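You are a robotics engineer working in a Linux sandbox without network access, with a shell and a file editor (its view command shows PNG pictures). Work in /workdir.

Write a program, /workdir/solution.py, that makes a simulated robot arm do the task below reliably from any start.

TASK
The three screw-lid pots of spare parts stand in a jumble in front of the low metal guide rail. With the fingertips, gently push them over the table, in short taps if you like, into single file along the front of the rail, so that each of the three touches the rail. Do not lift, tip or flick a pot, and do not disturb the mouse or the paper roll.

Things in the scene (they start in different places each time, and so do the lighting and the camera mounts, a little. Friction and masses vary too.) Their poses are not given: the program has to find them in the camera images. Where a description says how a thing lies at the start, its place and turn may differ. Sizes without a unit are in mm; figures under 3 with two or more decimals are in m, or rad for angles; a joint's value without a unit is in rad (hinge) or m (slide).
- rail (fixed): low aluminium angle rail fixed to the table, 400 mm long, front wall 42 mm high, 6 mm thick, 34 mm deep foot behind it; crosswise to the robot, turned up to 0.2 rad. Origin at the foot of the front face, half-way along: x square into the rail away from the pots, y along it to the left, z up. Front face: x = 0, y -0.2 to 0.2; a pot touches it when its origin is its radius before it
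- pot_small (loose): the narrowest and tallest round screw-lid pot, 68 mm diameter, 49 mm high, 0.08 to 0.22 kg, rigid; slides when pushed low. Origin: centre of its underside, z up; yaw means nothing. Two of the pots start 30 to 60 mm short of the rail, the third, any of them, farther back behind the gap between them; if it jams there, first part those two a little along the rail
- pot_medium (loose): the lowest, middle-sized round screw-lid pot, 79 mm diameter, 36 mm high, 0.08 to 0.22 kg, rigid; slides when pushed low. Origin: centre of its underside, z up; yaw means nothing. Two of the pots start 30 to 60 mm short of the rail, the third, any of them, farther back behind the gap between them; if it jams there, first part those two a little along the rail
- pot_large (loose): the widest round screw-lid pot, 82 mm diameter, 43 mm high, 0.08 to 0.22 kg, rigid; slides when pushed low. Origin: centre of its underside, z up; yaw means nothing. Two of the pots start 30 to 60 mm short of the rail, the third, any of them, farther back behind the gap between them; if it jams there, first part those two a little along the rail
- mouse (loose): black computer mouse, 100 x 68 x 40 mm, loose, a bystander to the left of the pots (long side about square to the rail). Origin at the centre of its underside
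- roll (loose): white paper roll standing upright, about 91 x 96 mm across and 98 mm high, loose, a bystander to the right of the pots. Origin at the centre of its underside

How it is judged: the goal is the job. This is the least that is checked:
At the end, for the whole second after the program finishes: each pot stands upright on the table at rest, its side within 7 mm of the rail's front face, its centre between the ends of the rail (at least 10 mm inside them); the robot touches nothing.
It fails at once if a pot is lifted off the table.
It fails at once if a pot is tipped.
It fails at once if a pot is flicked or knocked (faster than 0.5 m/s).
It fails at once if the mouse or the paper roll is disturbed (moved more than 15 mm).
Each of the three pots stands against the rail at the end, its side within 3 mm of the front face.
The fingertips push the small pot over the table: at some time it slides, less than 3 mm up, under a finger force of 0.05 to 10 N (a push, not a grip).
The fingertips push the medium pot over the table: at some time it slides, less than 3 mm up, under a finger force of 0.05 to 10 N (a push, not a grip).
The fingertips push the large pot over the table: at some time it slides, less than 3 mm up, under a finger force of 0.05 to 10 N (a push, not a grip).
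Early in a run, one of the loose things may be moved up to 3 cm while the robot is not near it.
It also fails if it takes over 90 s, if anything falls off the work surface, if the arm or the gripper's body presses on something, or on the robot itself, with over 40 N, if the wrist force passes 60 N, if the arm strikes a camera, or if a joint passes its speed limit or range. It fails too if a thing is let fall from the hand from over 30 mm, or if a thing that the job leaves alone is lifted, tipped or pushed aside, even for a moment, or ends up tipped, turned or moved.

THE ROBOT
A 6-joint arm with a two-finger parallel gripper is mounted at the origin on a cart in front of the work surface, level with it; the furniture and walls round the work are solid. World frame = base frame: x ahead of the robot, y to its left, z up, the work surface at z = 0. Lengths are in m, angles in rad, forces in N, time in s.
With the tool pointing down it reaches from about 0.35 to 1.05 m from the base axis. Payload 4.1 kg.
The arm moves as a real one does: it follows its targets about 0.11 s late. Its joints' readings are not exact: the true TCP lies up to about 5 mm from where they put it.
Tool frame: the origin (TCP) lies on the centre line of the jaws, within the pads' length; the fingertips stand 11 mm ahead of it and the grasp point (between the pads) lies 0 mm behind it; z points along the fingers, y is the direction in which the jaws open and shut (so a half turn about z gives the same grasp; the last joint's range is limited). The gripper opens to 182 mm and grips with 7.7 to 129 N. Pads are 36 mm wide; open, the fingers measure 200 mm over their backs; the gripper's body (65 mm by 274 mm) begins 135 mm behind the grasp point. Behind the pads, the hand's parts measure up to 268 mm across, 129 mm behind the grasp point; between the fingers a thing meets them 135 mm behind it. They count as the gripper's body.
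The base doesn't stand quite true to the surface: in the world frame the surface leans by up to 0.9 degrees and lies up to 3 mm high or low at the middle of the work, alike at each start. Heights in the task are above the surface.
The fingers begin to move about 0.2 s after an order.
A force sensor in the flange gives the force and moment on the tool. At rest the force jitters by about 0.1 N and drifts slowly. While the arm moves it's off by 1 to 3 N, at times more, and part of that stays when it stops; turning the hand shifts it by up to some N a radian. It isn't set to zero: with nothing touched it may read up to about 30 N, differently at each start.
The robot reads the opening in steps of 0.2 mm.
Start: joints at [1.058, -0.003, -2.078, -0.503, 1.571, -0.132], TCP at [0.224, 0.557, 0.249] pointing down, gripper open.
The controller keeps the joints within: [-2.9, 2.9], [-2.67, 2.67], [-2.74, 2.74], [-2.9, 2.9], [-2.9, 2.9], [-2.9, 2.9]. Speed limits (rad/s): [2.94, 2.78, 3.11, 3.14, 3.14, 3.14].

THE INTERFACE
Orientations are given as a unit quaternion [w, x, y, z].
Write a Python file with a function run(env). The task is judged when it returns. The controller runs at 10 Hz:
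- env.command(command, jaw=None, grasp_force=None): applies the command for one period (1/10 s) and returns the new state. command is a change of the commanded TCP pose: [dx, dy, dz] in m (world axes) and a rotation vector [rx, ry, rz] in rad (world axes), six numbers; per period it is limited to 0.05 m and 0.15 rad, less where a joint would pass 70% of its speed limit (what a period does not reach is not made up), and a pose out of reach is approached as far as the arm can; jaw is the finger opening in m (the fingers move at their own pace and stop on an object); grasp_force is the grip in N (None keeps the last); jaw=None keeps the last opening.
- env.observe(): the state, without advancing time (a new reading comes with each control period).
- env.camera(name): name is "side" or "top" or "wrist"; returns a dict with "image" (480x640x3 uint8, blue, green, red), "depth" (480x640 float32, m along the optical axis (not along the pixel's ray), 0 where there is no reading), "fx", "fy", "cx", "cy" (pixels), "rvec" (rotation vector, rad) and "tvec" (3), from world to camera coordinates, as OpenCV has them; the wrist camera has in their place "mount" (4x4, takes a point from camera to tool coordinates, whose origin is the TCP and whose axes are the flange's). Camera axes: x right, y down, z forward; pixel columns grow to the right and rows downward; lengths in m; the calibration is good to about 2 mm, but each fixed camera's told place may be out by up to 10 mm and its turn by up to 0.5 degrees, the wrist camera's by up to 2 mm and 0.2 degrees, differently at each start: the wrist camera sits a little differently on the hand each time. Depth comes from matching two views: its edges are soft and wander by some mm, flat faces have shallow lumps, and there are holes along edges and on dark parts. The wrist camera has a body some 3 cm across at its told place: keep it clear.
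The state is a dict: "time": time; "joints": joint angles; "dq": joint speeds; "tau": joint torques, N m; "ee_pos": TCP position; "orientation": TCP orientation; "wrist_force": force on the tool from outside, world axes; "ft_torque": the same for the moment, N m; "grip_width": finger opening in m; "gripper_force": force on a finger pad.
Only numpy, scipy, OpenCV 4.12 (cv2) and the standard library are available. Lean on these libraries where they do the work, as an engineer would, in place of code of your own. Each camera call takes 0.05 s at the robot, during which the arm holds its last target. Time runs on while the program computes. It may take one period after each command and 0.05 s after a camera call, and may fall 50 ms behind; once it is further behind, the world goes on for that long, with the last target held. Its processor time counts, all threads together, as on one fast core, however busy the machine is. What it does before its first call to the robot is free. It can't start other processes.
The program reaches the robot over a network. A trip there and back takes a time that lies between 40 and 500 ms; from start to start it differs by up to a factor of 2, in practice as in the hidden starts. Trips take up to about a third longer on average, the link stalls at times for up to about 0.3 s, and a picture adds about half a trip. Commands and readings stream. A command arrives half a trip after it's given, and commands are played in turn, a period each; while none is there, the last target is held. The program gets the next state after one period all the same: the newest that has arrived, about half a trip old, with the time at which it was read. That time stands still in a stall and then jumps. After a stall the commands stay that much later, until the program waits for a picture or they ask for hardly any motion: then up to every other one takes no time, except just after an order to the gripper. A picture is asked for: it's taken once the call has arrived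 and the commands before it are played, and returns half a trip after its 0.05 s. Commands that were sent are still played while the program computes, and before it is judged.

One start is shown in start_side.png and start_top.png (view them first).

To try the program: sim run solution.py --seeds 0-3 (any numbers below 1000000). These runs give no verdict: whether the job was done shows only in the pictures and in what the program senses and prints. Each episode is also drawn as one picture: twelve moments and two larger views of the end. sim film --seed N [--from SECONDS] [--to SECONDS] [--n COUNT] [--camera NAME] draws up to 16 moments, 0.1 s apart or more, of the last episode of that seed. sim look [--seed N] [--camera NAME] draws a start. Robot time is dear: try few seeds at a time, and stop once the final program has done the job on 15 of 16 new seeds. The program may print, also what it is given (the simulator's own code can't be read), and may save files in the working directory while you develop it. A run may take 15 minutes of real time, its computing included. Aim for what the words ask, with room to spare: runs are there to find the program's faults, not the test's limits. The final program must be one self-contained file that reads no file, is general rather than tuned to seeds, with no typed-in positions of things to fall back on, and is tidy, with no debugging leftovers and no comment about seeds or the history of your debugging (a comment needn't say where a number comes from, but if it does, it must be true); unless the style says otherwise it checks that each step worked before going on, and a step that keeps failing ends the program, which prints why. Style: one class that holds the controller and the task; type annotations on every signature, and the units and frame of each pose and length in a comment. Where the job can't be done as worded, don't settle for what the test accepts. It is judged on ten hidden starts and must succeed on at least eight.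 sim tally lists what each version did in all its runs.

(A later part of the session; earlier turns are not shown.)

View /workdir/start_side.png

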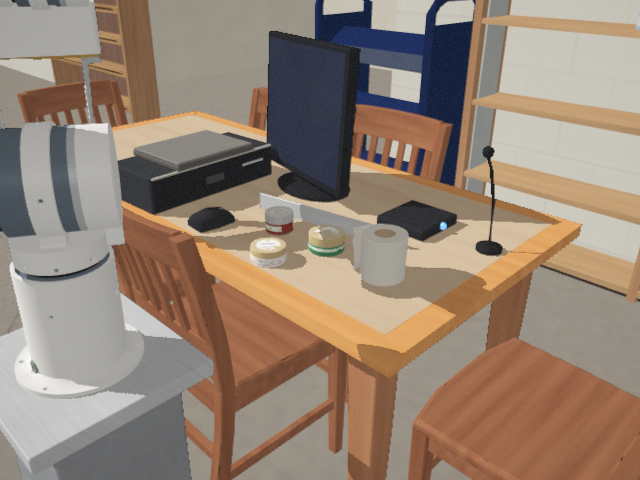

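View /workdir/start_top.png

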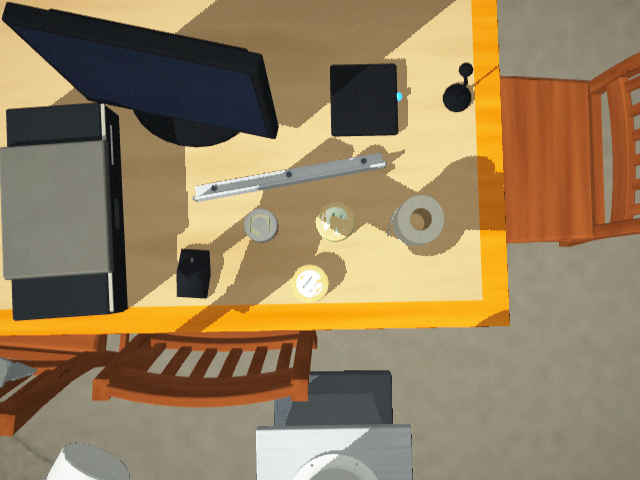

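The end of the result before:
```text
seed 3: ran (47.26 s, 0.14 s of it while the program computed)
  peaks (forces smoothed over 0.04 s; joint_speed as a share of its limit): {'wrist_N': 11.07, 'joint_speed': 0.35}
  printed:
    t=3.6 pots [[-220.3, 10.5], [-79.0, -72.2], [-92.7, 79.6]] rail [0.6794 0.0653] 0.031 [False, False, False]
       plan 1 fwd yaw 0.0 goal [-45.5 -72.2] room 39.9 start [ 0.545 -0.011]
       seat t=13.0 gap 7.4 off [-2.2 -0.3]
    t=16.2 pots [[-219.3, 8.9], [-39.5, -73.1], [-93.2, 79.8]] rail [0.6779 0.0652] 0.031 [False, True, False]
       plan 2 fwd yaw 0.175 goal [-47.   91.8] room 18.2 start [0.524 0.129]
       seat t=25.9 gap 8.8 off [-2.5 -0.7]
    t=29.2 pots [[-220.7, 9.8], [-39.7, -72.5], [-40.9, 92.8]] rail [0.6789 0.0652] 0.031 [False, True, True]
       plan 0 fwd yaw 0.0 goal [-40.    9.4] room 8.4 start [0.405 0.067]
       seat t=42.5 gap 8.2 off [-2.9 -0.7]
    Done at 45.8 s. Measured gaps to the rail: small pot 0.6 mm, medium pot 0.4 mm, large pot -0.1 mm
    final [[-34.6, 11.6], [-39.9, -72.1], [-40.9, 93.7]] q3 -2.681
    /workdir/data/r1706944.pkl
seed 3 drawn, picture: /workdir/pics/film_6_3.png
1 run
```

```bash
cd /workdir; cat > an.py <<'E'
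import pickle,sys,numpy as np
np.set_printoptions(precision=2,suppress=True,linewidth=170)
log,pics,marks=pickle.load(open(sys.argv[1],'rb'))
for (m,a),(_,b) in zip(marks[::2],marks[1::2]):
    f0=log[a+3][2]['wrist_force'];p0=log[a][1][:3]
    print('---')
    for c,p,s in log[a-int(sys.argv[2]):b+8]:
        print(f"{s['time']:.2f}",(p[:3]-p0)*1e3,(s['ee_pos']-p0)*1e3,s['wrist_force']-f0)
E
python3 an.py data/r1706944.pkl 18
```

View /workdir/pics/film_6_3.png

```text
---
6.69 [-41.83  -1.17   9.47] [-36.76  -1.54  29.7 ] [ 0.11  0.89 -0.12]
6.80 [-41.87  -1.16   4.01] [-37.13  -1.48  20.01] [ 0.65 -0.55 -0.21]
6.90 [-41.89  -1.15   0.73] [-38.48  -1.24  11.54] [ 0.68 -0.29 -0.67]
6.99 [-41.9   -1.15  -0.36] [-40.19  -0.93   5.38] [ 1.31 -0.55 -0.69]
7.09 [-41.42  -1.14  -0.35] [-41.17  -0.76   1.56] [ 0.98 -0.53  0.19]
7.19 [-39.99  -1.1   -0.34] [-41.3   -0.73   0.41] [ 0.22 -0.39  0.  ]
7.29 [-37.61  -1.03  -0.32] [-41.22  -0.74   0.43] [ 0.28 -0.65  0.18]
7.32 [-34.28  -0.94  -0.29] [-41.22  -0.74   0.43] [ 0.36 -0.29  0.14]
7.49 [-30.47  -0.84  -0.26] [-40.87  -0.8   -0.06] [-0.29 -0.49 -0.04]
7.59 [-26.66  -0.73  -0.23] [-37.03  -1.5    0.  ] [-0.05 -0.47  0.13]
7.69 [-22.85  -0.63  -0.2 ] [-31.95  -2.41   0.37] [-0.19 -0.49 -0.26]
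7.79 [-19.04  -0.52  -0.16] [-27.38  -3.24   0.56] [-0.47 -0.68 -0.02]
7.89 [-15.24  -0.42  -0.13] [-23.38  -3.96   0.57] [-0.37 -0.75  0.58]
8.00 [-11.43  -0.31  -0.1 ] [-19.13  -3.11   0.6 ] [-0.63 -0.43  0.25]
8.09 [-7.62 -0.21 -0.07] [-15.55  -1.75   0.64] [ 0.07 -0.37  0.42]
8.19 [-4.29 -0.12 -0.04] [-11.69  -0.53   0.66] [-0.27 -1.24 -0.1 ]
8.29 [-1.9  -0.05 -0.02] [-7.86  0.23  0.7 ] [-0.31 -0.04  0.66]
8.39 [-0.48 -0.01 -0.  ] [-4.42  0.66  0.75] [-0.29 -1.19  0.68]
8.50 [0. 0. 0.] [-1.67  0.89  0.77] [-0.13 -0.42  0.01]
8.60 [0. 0. 0.] [-0.22  0.98  0.77] [ 0.24 -0.03 -0.03]
8.70 [0. 0. 0.] [0.3  1.   0.76] [-0.1  -0.13 -0.13]
9.17 [0. 0. 0.] [0.3  1.01 0.73] [0. 0. 0.]
9.27 [0. 0. 0.] [0.23 0.59 0.72] [-0.19 -0.    0.11]
9.36 [0.12 0.   0.01] [0.22 0.53 0.72] [ 0.16 -0.03  0.26]
9.47 [0.49 0.02 0.03] [0.22 0.53 0.72] [-0.1   0.13  0.2 ]
9.56 [1.1  0.04 0.07] [0.22 0.53 0.72] [ 0.04 -0.2   0.31]
9.66 [1.96 0.07 0.13] [0.36 0.5  0.72] [-0.33  0.11  0.14]
9.75 [2.95 0.1  0.19] [1.36 0.33 1.05] [ 0.44 -0.22  0.51]
9.86 [3.93 0.13 0.26] [2.31 0.18 0.94] [-0.54 -0.23  0.11]
9.96 [4.79 0.16 0.31] [3.15 0.04 0.85] [-0.34 -0.33  0.42]
10.06 [5.4  0.18 0.35] [4.13 0.52 0.93] [-0.22  0.11  0.21]
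10.16 [5.77 0.19 0.38] [4.99 0.88 1.02] [ 0.16  0.02 -0.03]
10.25 [5.89 0.2  0.39] [5.52 0.67 1.05] [-0.11 -0.61 -0.31]
10.37 [5.89 0.2  0.39] [5.94 0.61 1.08] [-0.56 -0.28 -0.45]
10.46 [5.89 0.2  0.39] [6.06 0.59 1.1 ] [-0.48 -0.55 -0.04]
10.56 [5.89 0.2  0.39] [6.07 0.59 1.1 ] [-0.31 -0.15 -0.18]
10.66 [5.89 0.2  0.39] [6.07 0.59 1.09] [-0.32 -0.51  0.1 ]
10.76 [6.14 0.21 0.39] [6.06 0.59 1.09] [-0.42 -0.31 -0.26]
10.86 [6.39 0.21 0.39] [6.06 0.59 1.09] [-0.13 -0.38 -0.33]
10.96 [6.39 0.21 0.39] [6.07 0.59 1.1 ] [-0.47 -0.37  0.01]
11.07 [6.39 0.21 0.39] [6.49 0.53 1.33] [-0.21 -0.09 -0.4 ]
11.16 [6.39 0.21 0.39] [7.03 0.44 1.55] [ 0.01 -0.15 -0.39]
11.26 [6.39 0.21 0.39] [6.96 0.45 1.47] [ 0.19 -0.41  0.17]
11.36 [6.64 0.22 0.39] [6.92 0.45 1.37] [-0.12 -0.22  0.19]
11.47 [6.89 0.23 0.39] [6.7  0.49 0.93] [-0.24 -0.02 -0.1 ]
11.55 [6.89 0.23 0.39] [6.64 0.5  0.78] [-0.05 -0.39 -0.18]
11.67 [6.89 0.23 0.39] [6.62 0.51 0.75] [ 0.07 -0.15 -0.11]
11.76 [6.89 0.23 0.39] [6.62 0.5  0.75] [-0.11 -0.21 -0.14]
11.87 [6.89 0.23 0.39] [6.63 0.5  0.75] [-0.02 -0.57 -0.16]
11.96 [7.14 0.24 0.39] [6.62 0.5  0.75] [-0.06 -0.05 -0.11]
12.06 [7.39 0.25 0.4 ] [6.7  0.49 0.7 ] [-0.35 -0.27 -0.13]
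12.15 [7.39 0.25 0.4 ] [7.4  0.38 1.02] [-1.1  -0.14 -0.61]
12.26 [7.39 0.25 0.4 ] [7.46 0.36 1.01] [-1.16  0.11 -0.75]
12.36 [7.39 0.25 0.4 ] [7.46 0.36 1.01] [-1.13  0.11 -0.84]
12.46 [7.39 0.25 0.4 ] [7.46 0.37 1.01] [-1.49 -0.19 -0.96]
12.57 [7.64 0.26 0.4 ] [7.46 0.36 1.01] [-1.58  0.01 -0.74]
12.66 [7.89 0.26 0.4 ] [7.46 0.36 1.01] [-1.38  0.1  -1.17]
12.77 [7.89 0.26 0.4 ] [7.46 0.37 1.01] [-1.41  0.11 -0.68]
12.86 [7.89 0.26 0.4 ] [7.46 0.36 1.01] [-1.38 -0.   -1.13]
12.96 [7.89 0.26 0.4 ] [7.81 0.32 1.17] [-5.8   0.51 -1.33]
13.07 [7.89 0.26 0.4 ] [7.8  0.31 0.86] [-5.36  0.96  0.25]
13.16 [7.22 0.24 0.4 ] [7.84 0.31 0.84] [-6.06  0.63  0.74]
13.26 [5.22 0.18 0.38] [7.83 0.3  0.82] [-6.04  0.52  0.58]
13.37 [2.56 0.1  0.36] [7.83 0.31 0.82] [-6.08  0.8   0.73]
13.46 [0.56 0.04 0.35] [7.84 0.3  0.83] [-5.67  0.62  0.81]
13.56 [-0.11  0.02  0.34] [7.22 0.41 0.52] [ 0.24 -0.35 -1.37]
13.66 [-0.11  0.02  3.95] [ 4.33  0.87 -0.36] [ 0.59 -0.17  0.44]
13.76 [-0.11  0.02 14.79] [ 1.15  1.39 -0.51] [-0.75 -0.65 -0.42]
---
19.47 [-51.08 -16.47  -0.57] [-48.85 -14.71   5.95] [ 0.57  0.18 -1.06]
19.57 [-50.63 -16.32  -0.56] [-50.46 -14.85   1.44] [ 0.57  0.05 -0.82]
19.68 [-49.26 -15.88  -0.55] [-50.86 -14.88   0.13] [ 0.5   0.18 -0.25]
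19.77 [-46.98 -15.15  -0.52] [-50.79 -14.88   0.17] [ 0.58 -0.27 -0.22]
19.88 [-43.78 -14.12  -0.48] [-50.79 -14.87   0.14] [ 0.65  0.18 -0.09]
19.98 [-40.14 -12.94  -0.44] [-50.09 -14.82  -0.22] [-1.2   0.29 -0.01]
20.07 [-36.49 -11.76  -0.4 ] [-46.28 -14.48  -0.19] [-0.32  0.49 -1.31]
20.18 [-32.84 -10.59  -0.36] [-40.47 -13.96   0.24] [-0.25 -0.8  -1.4 ]
20.27 [-29.19  -9.41  -0.32] [-36.28 -13.6    0.38] [-0.53  0.19 -1.13]
20.38 [-25.54  -8.24  -0.28] [-32.13 -12.29   0.39] [-0.34 -0.92 -1.6 ]
20.48 [-21.89  -7.06  -0.24] [-28.63 -10.13   0.43] [-0.43 -0.45 -0.67]
20.58 [-18.24  -5.88  -0.2 ] [-25.12  -8.13   0.47] [ 0.06 -0.09 -0.62]
20.68 [-14.59  -4.71  -0.16] [-21.85  -6.58   0.51] [-0.9  -0.56 -0.6 ]
20.78 [-10.95  -3.53  -0.12] [-17.95  -5.01   0.54] [-0.79 -0.82 -1.09]
20.88 [-7.3  -2.35 -0.08] [-14.62  -3.81   0.58] [-0.07  0.44 -0.35]
20.98 [-4.1  -1.32 -0.05] [-10.99  -2.56   0.61] [-0.12  0.22 -1.15]
21.07 [-1.82 -0.59 -0.02] [-7.37 -1.35  0.66] [-0.75 -0.07 -0.88]
21.18 [-0.46 -0.15 -0.01] [-4.13 -0.27  0.73] [ 0.21 -0.23 -1.03]
21.27 [0. 0. 0.] [-1.75  0.53  0.76] [-0.04 -0.16 -1.12]
21.38 [0. 0. 0.] [-0.38  1.    0.76] [-0.21 -0.54 -0.87]
21.48 [0. 0. 0.] [0.12 1.17 0.75] [-0.05 -0.   -0.77]
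21.93 [0. 0. 0.] [0.23 0.49 0.75] [0. 0. 0.]
22.02 [0. 0. 0.] [0.23 0.46 0.74] [-0.22  0.28 -0.61]
22.12 [ 0.11  0.   -0.01] [0.23 0.46 0.75] [ 0.24  0.1  -0.67]
22.23 [ 0.45  0.01 -0.02] [0.22 0.45 0.74] [ 0.06  0.08 -0.39]
22.32 [ 1.02  0.03 -0.05] [0.23 0.45 0.74] [ 0.17  0.31 -0.46]
22.43 [ 1.82  0.06 -0.1 ] [0.4  0.46 0.78] [-0.58 -0.08 -0.42]
22.52 [ 2.73  0.09 -0.15] [1.27 0.55 0.83] [ 0.11 -0.53 -0.17]
22.62 [ 3.64  0.12 -0.19] [2.1  0.64 0.67] [-0.29  0.08 -0.63]
22.73 [ 4.55  0.15 -0.24] [2.91 0.73 0.55] [-0.27 -0.13 -0.17]
22.82 [ 5.46  0.18 -0.29] [3.79 0.82 0.52] [-0.66 -0.07 -0.11]
22.93 [ 6.26  0.21 -0.33] [4.68 0.92 0.5 ] [-0.08  0.01  0.41]
23.02 [ 6.82  0.22 -0.36] [5.55 1.01 0.46] [-0.04 -0.07 -0.19]
23.13 [ 7.17  0.24 -0.38] [6.39 1.1  0.42] [-0.38  0.02 -0.25]
23.23 [ 7.28  0.24 -0.39] [6.95 1.16 0.39] [ 0.06  0.6  -0.09]
23.32 [ 7.28  0.24 -0.39] [7.22 1.19 0.36] [0.19 0.1  0.1 ]
23.43 [ 7.28  0.24 -0.39] [7.37 1.21 0.36] [-0.12 -0.08 -0.41]
23.52 [ 7.28  0.24 -0.39] [7.37 1.21 0.35] [ 0.06  0.33 -0.46]
23.62 [ 7.28  0.24 -0.39] [7.37 1.21 0.35] [ 0.07  0.24 -0.32]
23.73 [ 7.53  0.25 -0.39] [7.36 1.21 0.34] [-0.23  0.03 -0.22]
23.82 [ 7.78  0.26 -0.38] [7.36 1.21 0.34] [-0.07  0.27 -0.18]
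23.93 [ 7.78  0.26 -0.38] [7.37 1.21 0.35] [-0.4   0.48 -0.19]
24.02 [ 7.78  0.26 -0.38] [7.64 1.24 0.5 ] [ 0.37  0.64 -0.38]
24.12 [ 7.78  0.26 -0.38] [8.11 1.29 0.64] [ 0.    0.32 -0.91]
24.23 [ 7.78  0.26 -0.38] [8.18 1.29 0.65] [-0.32  0.02 -0.99]
24.33 [ 8.03  0.26 -0.38] [7.97 1.27 0.21] [-0.01  0.52 -0.82]
24.43 [ 8.28  0.27 -0.38] [7.9  1.26 0.06] [-0.26  0.12 -0.46]
24.52 [ 8.28  0.27 -0.38] [7.89 1.26 0.04] [ 0.15  0.07 -0.62]
24.62 [ 8.28  0.27 -0.38] [7.88 1.26 0.03] [ 0.17  0.11 -0.83]
24.73 [ 8.28  0.27 -0.38] [7.88 1.26 0.03] [-0.36  0.24 -0.82]
24.82 [ 8.28  0.27 -0.38] [8.59 1.34 0.42] [-1.49  0.05 -2.04]
24.93 [ 8.53  0.28 -0.38] [8.49 1.33 0.28] [-1.01  0.18 -1.06]
25.03 [ 8.78  0.29 -0.38] [8.5  1.33 0.28] [-0.75  0.02 -1.01]
25.12 [ 8.78  0.29 -0.38] [8.5  1.34 0.28] [-0.98  0.08 -1.33]
25.22 [ 8.78  0.29 -0.38] [8.49 1.33 0.28] [-0.52 -0.08 -1.22]
25.32 [ 8.78  0.29 -0.38] [8.49 1.33 0.28] [-0.89  0.08 -1.08]
25.43 [ 8.78  0.29 -0.38] [8.78 1.36 0.39] [-3.25 -0.07 -1.35]
25.52 [ 9.03  0.3  -0.38] [8.8  1.37 0.33] [-3.53 -0.3  -1.43]
25.63 [ 9.28  0.31 -0.38] [8.8  1.36 0.33] [-3.66 -0.43 -1.56]
25.72 [ 9.28  0.31 -0.38] [8.76 1.36 0.21] [-2.87 -0.49  0.23]
25.82 [ 9.28  0.31 -0.38] [9.05 1.39 0.06] [-7.54 -1.07  1.88]
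25.93 [ 9.28  0.31 -0.38] [9.07 1.39 0.01] [-7.62 -1.15  2.94]
26.03 [ 9.28  0.31 -0.38] [9.08 1.38 0.01] [-8.   -1.38  3.09]
26.12 [ 8.63  0.17 -0.38] [9.08 1.39 0.01] [-7.86 -1.27  2.99]
26.23 [ 6.67 -0.24 -0.4 ] [9.08 1.39 0.01] [-7.65 -0.83  2.93]
26.32 [ 4.06 -0.79 -0.41] [ 9.12  1.18 -0.  ] [-7.77  1.85  2.31]
26.43 [ 2.1  -1.2  -0.43] [ 9.23  0.69 -0.01] [-9.94  2.31  3.12]
26.52 [ 1.45 -1.33 -0.43] [ 8.74  0.26 -0.32] [-1.64  0.86  0.93]
26.63 [ 1.45 -1.33  3.18] [ 5.9  -0.64 -1.37] [ 0.59  0.25 -0.91]
26.73 [ 1.45 -1.33 14.01] [ 3.08 -1.1  -1.47] [-0.22 -0.66 -2.15]
---
36.13 [-45.95  -1.4   -0.46] [-51.9   -0.92   0.16] [-0.2   0.01 -0.1 ]
36.23 [-44.47  -1.36  -0.44] [-48.37  -0.82   0.26] [-0.25  0.16  0.02]
36.34 [-43.98  -1.35  -0.43] [-45.63  -0.75   0.33] [-0.41  0.44  0.03]
36.44 [-43.52  -1.34  -0.42] [-44.22  -0.71   0.34] [-0.46 -0.11  0.07]
36.53 [-42.15  -1.3   -0.41] [-43.75  -0.69   0.3 ] [-0.14  0.06 -0.33]
36.63 [-39.86  -1.23  -0.39] [-43.37  -0.66   0.25] [-0.39 -0.1   0.44]
36.74 [-36.65  -1.13  -0.36] [-41.99  -0.62   0.26] [-0.55 -0.31 -0.41]
36.83 [-32.98  -1.01  -0.32] [-39.84  -0.55   0.3 ] [-1.33  0.06  0.28]
36.93 [-29.32  -0.9   -0.29] [-36.62  -0.45   0.36] [-0.25 -0.56  0.28]
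37.03 [-25.65  -0.79  -0.25] [-32.92  -0.33   0.41] [-0.11 -0.14 -0.14]
37.13 [-21.99  -0.68  -0.21] [-29.19  -0.2    0.46] [ 0.45 -0.1   0.06]
37.24 [-18.32  -0.56  -0.18] [-25.25  -0.06   0.47] [-0.4   0.92 -0.24]
37.33 [-14.66  -0.45  -0.14] [-21.92   0.05   0.5 ] [ 0.26  0.3  -0.03]
37.44 [-10.99  -0.34  -0.11] [-17.97   0.18   0.55] [ 0.02 -0.64  0.27]
37.53 [-7.33 -0.23 -0.07] [-14.62   0.3    0.58] [-0.06  0.19  0.04]
37.63 [-4.12 -0.13 -0.04] [-10.95   0.43   0.62] [ 0.1  -0.4  -0.26]
37.73 [-1.83 -0.06 -0.02] [-7.31  0.55  0.67] [ 0.15 -0.21 -0.02]
37.84 [-0.46 -0.01 -0.  ] [-3.82  0.66  0.74] [-0.31 -0.33  0.26]
37.94 [0. 0. 0.] [-1.51  0.73  0.77] [-0.19  0.21 -0.38]
38.04 [0. 0. 0.] [-0.21  0.78  0.76] [-0.19  0.01  0.21]
38.12 [0. 0. 0.] [0.2  0.39 0.76] [ 0.01  0.23 -0.39]
38.59 [0. 0. 0.] [0.22 0.36 0.73] [0. 0. 0.]
38.70 [0. 0. 0.] [0.23 0.36 0.74] [-0.2  -0.1   0.05]
38.79 [0.12 0.   0.01] [0.23 0.35 0.74] [-0.19 -0.14  0.06]
38.90 [0.48 0.02 0.06] [0.23 0.35 0.74] [-0.2   0.06  0.24]
38.99 [1.08 0.04 0.13] [0.23 0.36 0.73] [-0.23 -0.06 -0.08]
39.08 [1.92 0.06 0.22] [0.29 0.36 0.69] [-0.72 -0.38  0.28]
39.19 [2.89 0.09 0.34] [1.5  0.33 1.16] [-0.23 -0.18  0.52]
39.29 [3.85 0.13 0.45] [2.36 0.32 1.08] [ 0.03  0.27 -0.05]
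39.39 [4.81 0.16 0.56] [3.18 0.31 0.99] [-0.37  0.25  0.33]
39.48 [5.65 0.19 0.66] [4.01 0.3  1.07] [-0.57  0.27 -0.12]
39.60 [6.25 0.2  0.73] [5.05 0.29 1.23] [-0.48 -0.03 -0.35]
39.70 [6.61 0.22 0.77] [5.9  0.28 1.36] [-0.52  0.12  0.29]
39.79 [6.73 0.22 0.78] [6.48 0.27 1.44] [-0.72 -0.21 -0.06]
39.89 [6.73 0.22 0.78] [6.86 0.27 1.5 ] [-0.71 -0.1   0.17]
40.00 [6.73 0.22 0.78] [6.99 0.26 1.52] [-0.88  0.02 -0.04]
40.09 [6.73 0.22 0.78] [6.99 0.26 1.51] [-0.59 -0.27  0.37]
40.20 [6.73 0.22 0.78] [6.92 0.88 1.52] [-0.72 -0.61  0.41]
40.29 [6.98 0.23 0.79] [6.87 1.28 1.51] [-0.14 -0.28  0.22]
40.40 [7.23 0.24 0.79] [6.86 1.38 1.51] [-0.52 -0.46  0.11]
40.49 [7.23 0.24 0.79] [6.86 1.38 1.51] [-0.21 -0.42 -0.09]
40.60 [7.23 0.24 0.79] [7.36 1.38 1.8 ] [-1.   -0.25 -0.21]
40.69 [7.23 0.24 0.79] [7.69 1.37 1.87] [-1.02 -0.3   0.06]
40.79 [7.23 0.24 0.79] [7.69 1.38 1.86] [-0.73 -0.26  0.17]
40.88 [7.48 0.25 0.79] [7.56 1.37 1.56] [-0.86 -0.05  0.57]
41.00 [7.73 0.25 0.79] [7.41 1.38 1.24] [ 0.05 -0.16  0.46]
41.09 [7.73 0.25 0.79] [7.37 1.38 1.18] [-0.19 -0.07  0.25]
41.19 [7.73 0.25 0.79] [7.37 1.38 1.17] [-0.11 -0.22  0.4 ]
41.30 [7.73 0.25 0.79] [7.71 1.37 1.36] [-0.7  -0.3   0.21]
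41.39 [7.73 0.25 0.79] [7.95 1.36 1.39] [-0.72 -0.59 -0.47]
41.49 [7.98 0.26 0.79] [7.95 1.37 1.39] [-0.92 -0.5  -0.43]
41.59 [8.23 0.27 0.79] [7.94 1.36 1.38] [-1.01 -0.32 -0.1 ]
41.69 [8.23 0.27 0.79] [7.95 1.35 1.39] [-1.08 -0.57 -0.27]
41.79 [8.23 0.27 0.79] [7.95 1.36 1.39] [-0.81 -0.27 -0.35]
41.89 [8.23 0.27 0.79] [7.96 1.37 1.4 ] [-1.38 -0.44 -0.27]
41.99 [8.23 0.27 0.79] [8.31 1.36 1.5 ] [-3.12 -0.67 -0.8 ]
42.10 [8.48 0.28 0.8 ] [8.33 1.36 1.49] [-3.46 -0.77 -0.27]
42.19 [8.73 0.29 0.8 ] [8.33 1.36 1.49] [-3.65 -0.97 -0.71]
42.30 [8.73 0.29 0.8 ] [8.32 1.36 1.44] [-3.05 -0.62  0.18]
42.38 [8.73 0.29 0.8 ] [8.53 1.36 1.27] [-6.22 -0.56  1.13]
42.49 [8.73 0.29 0.8 ] [8.66 1.35 1.18] [-6.69 -0.41  2.02]
42.59 [8.73 0.29 0.8 ] [8.66 1.35 1.18] [-6.92 -0.12  2.16]
42.69 [8.07 0.27 0.79] [8.66 1.35 1.18] [-7.07 -0.11  2.16]
42.79 [6.07 0.2  0.78] [8.65 1.35 1.18] [-6.76 -0.44  2.38]
42.89 [3.4  0.12 0.76] [8.65 1.35 1.17] [-6.89 -0.24  2.28]
42.99 [1.4  0.06 0.75] [8.66 1.35 1.18] [-6.86  0.11  2.23]
43.09 [0.74 0.04 0.74] [8.05 1.36 0.86] [0.66 0.62 0.77]
43.19 [0.74 0.04 4.35] [ 5.09  1.41 -0.17] [0.63 0.17 0.95]
43.29 [ 0.74  0.04 15.19] [ 1.9   1.44 -0.27] [ 0.14  0.33 -0.6 ]
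```

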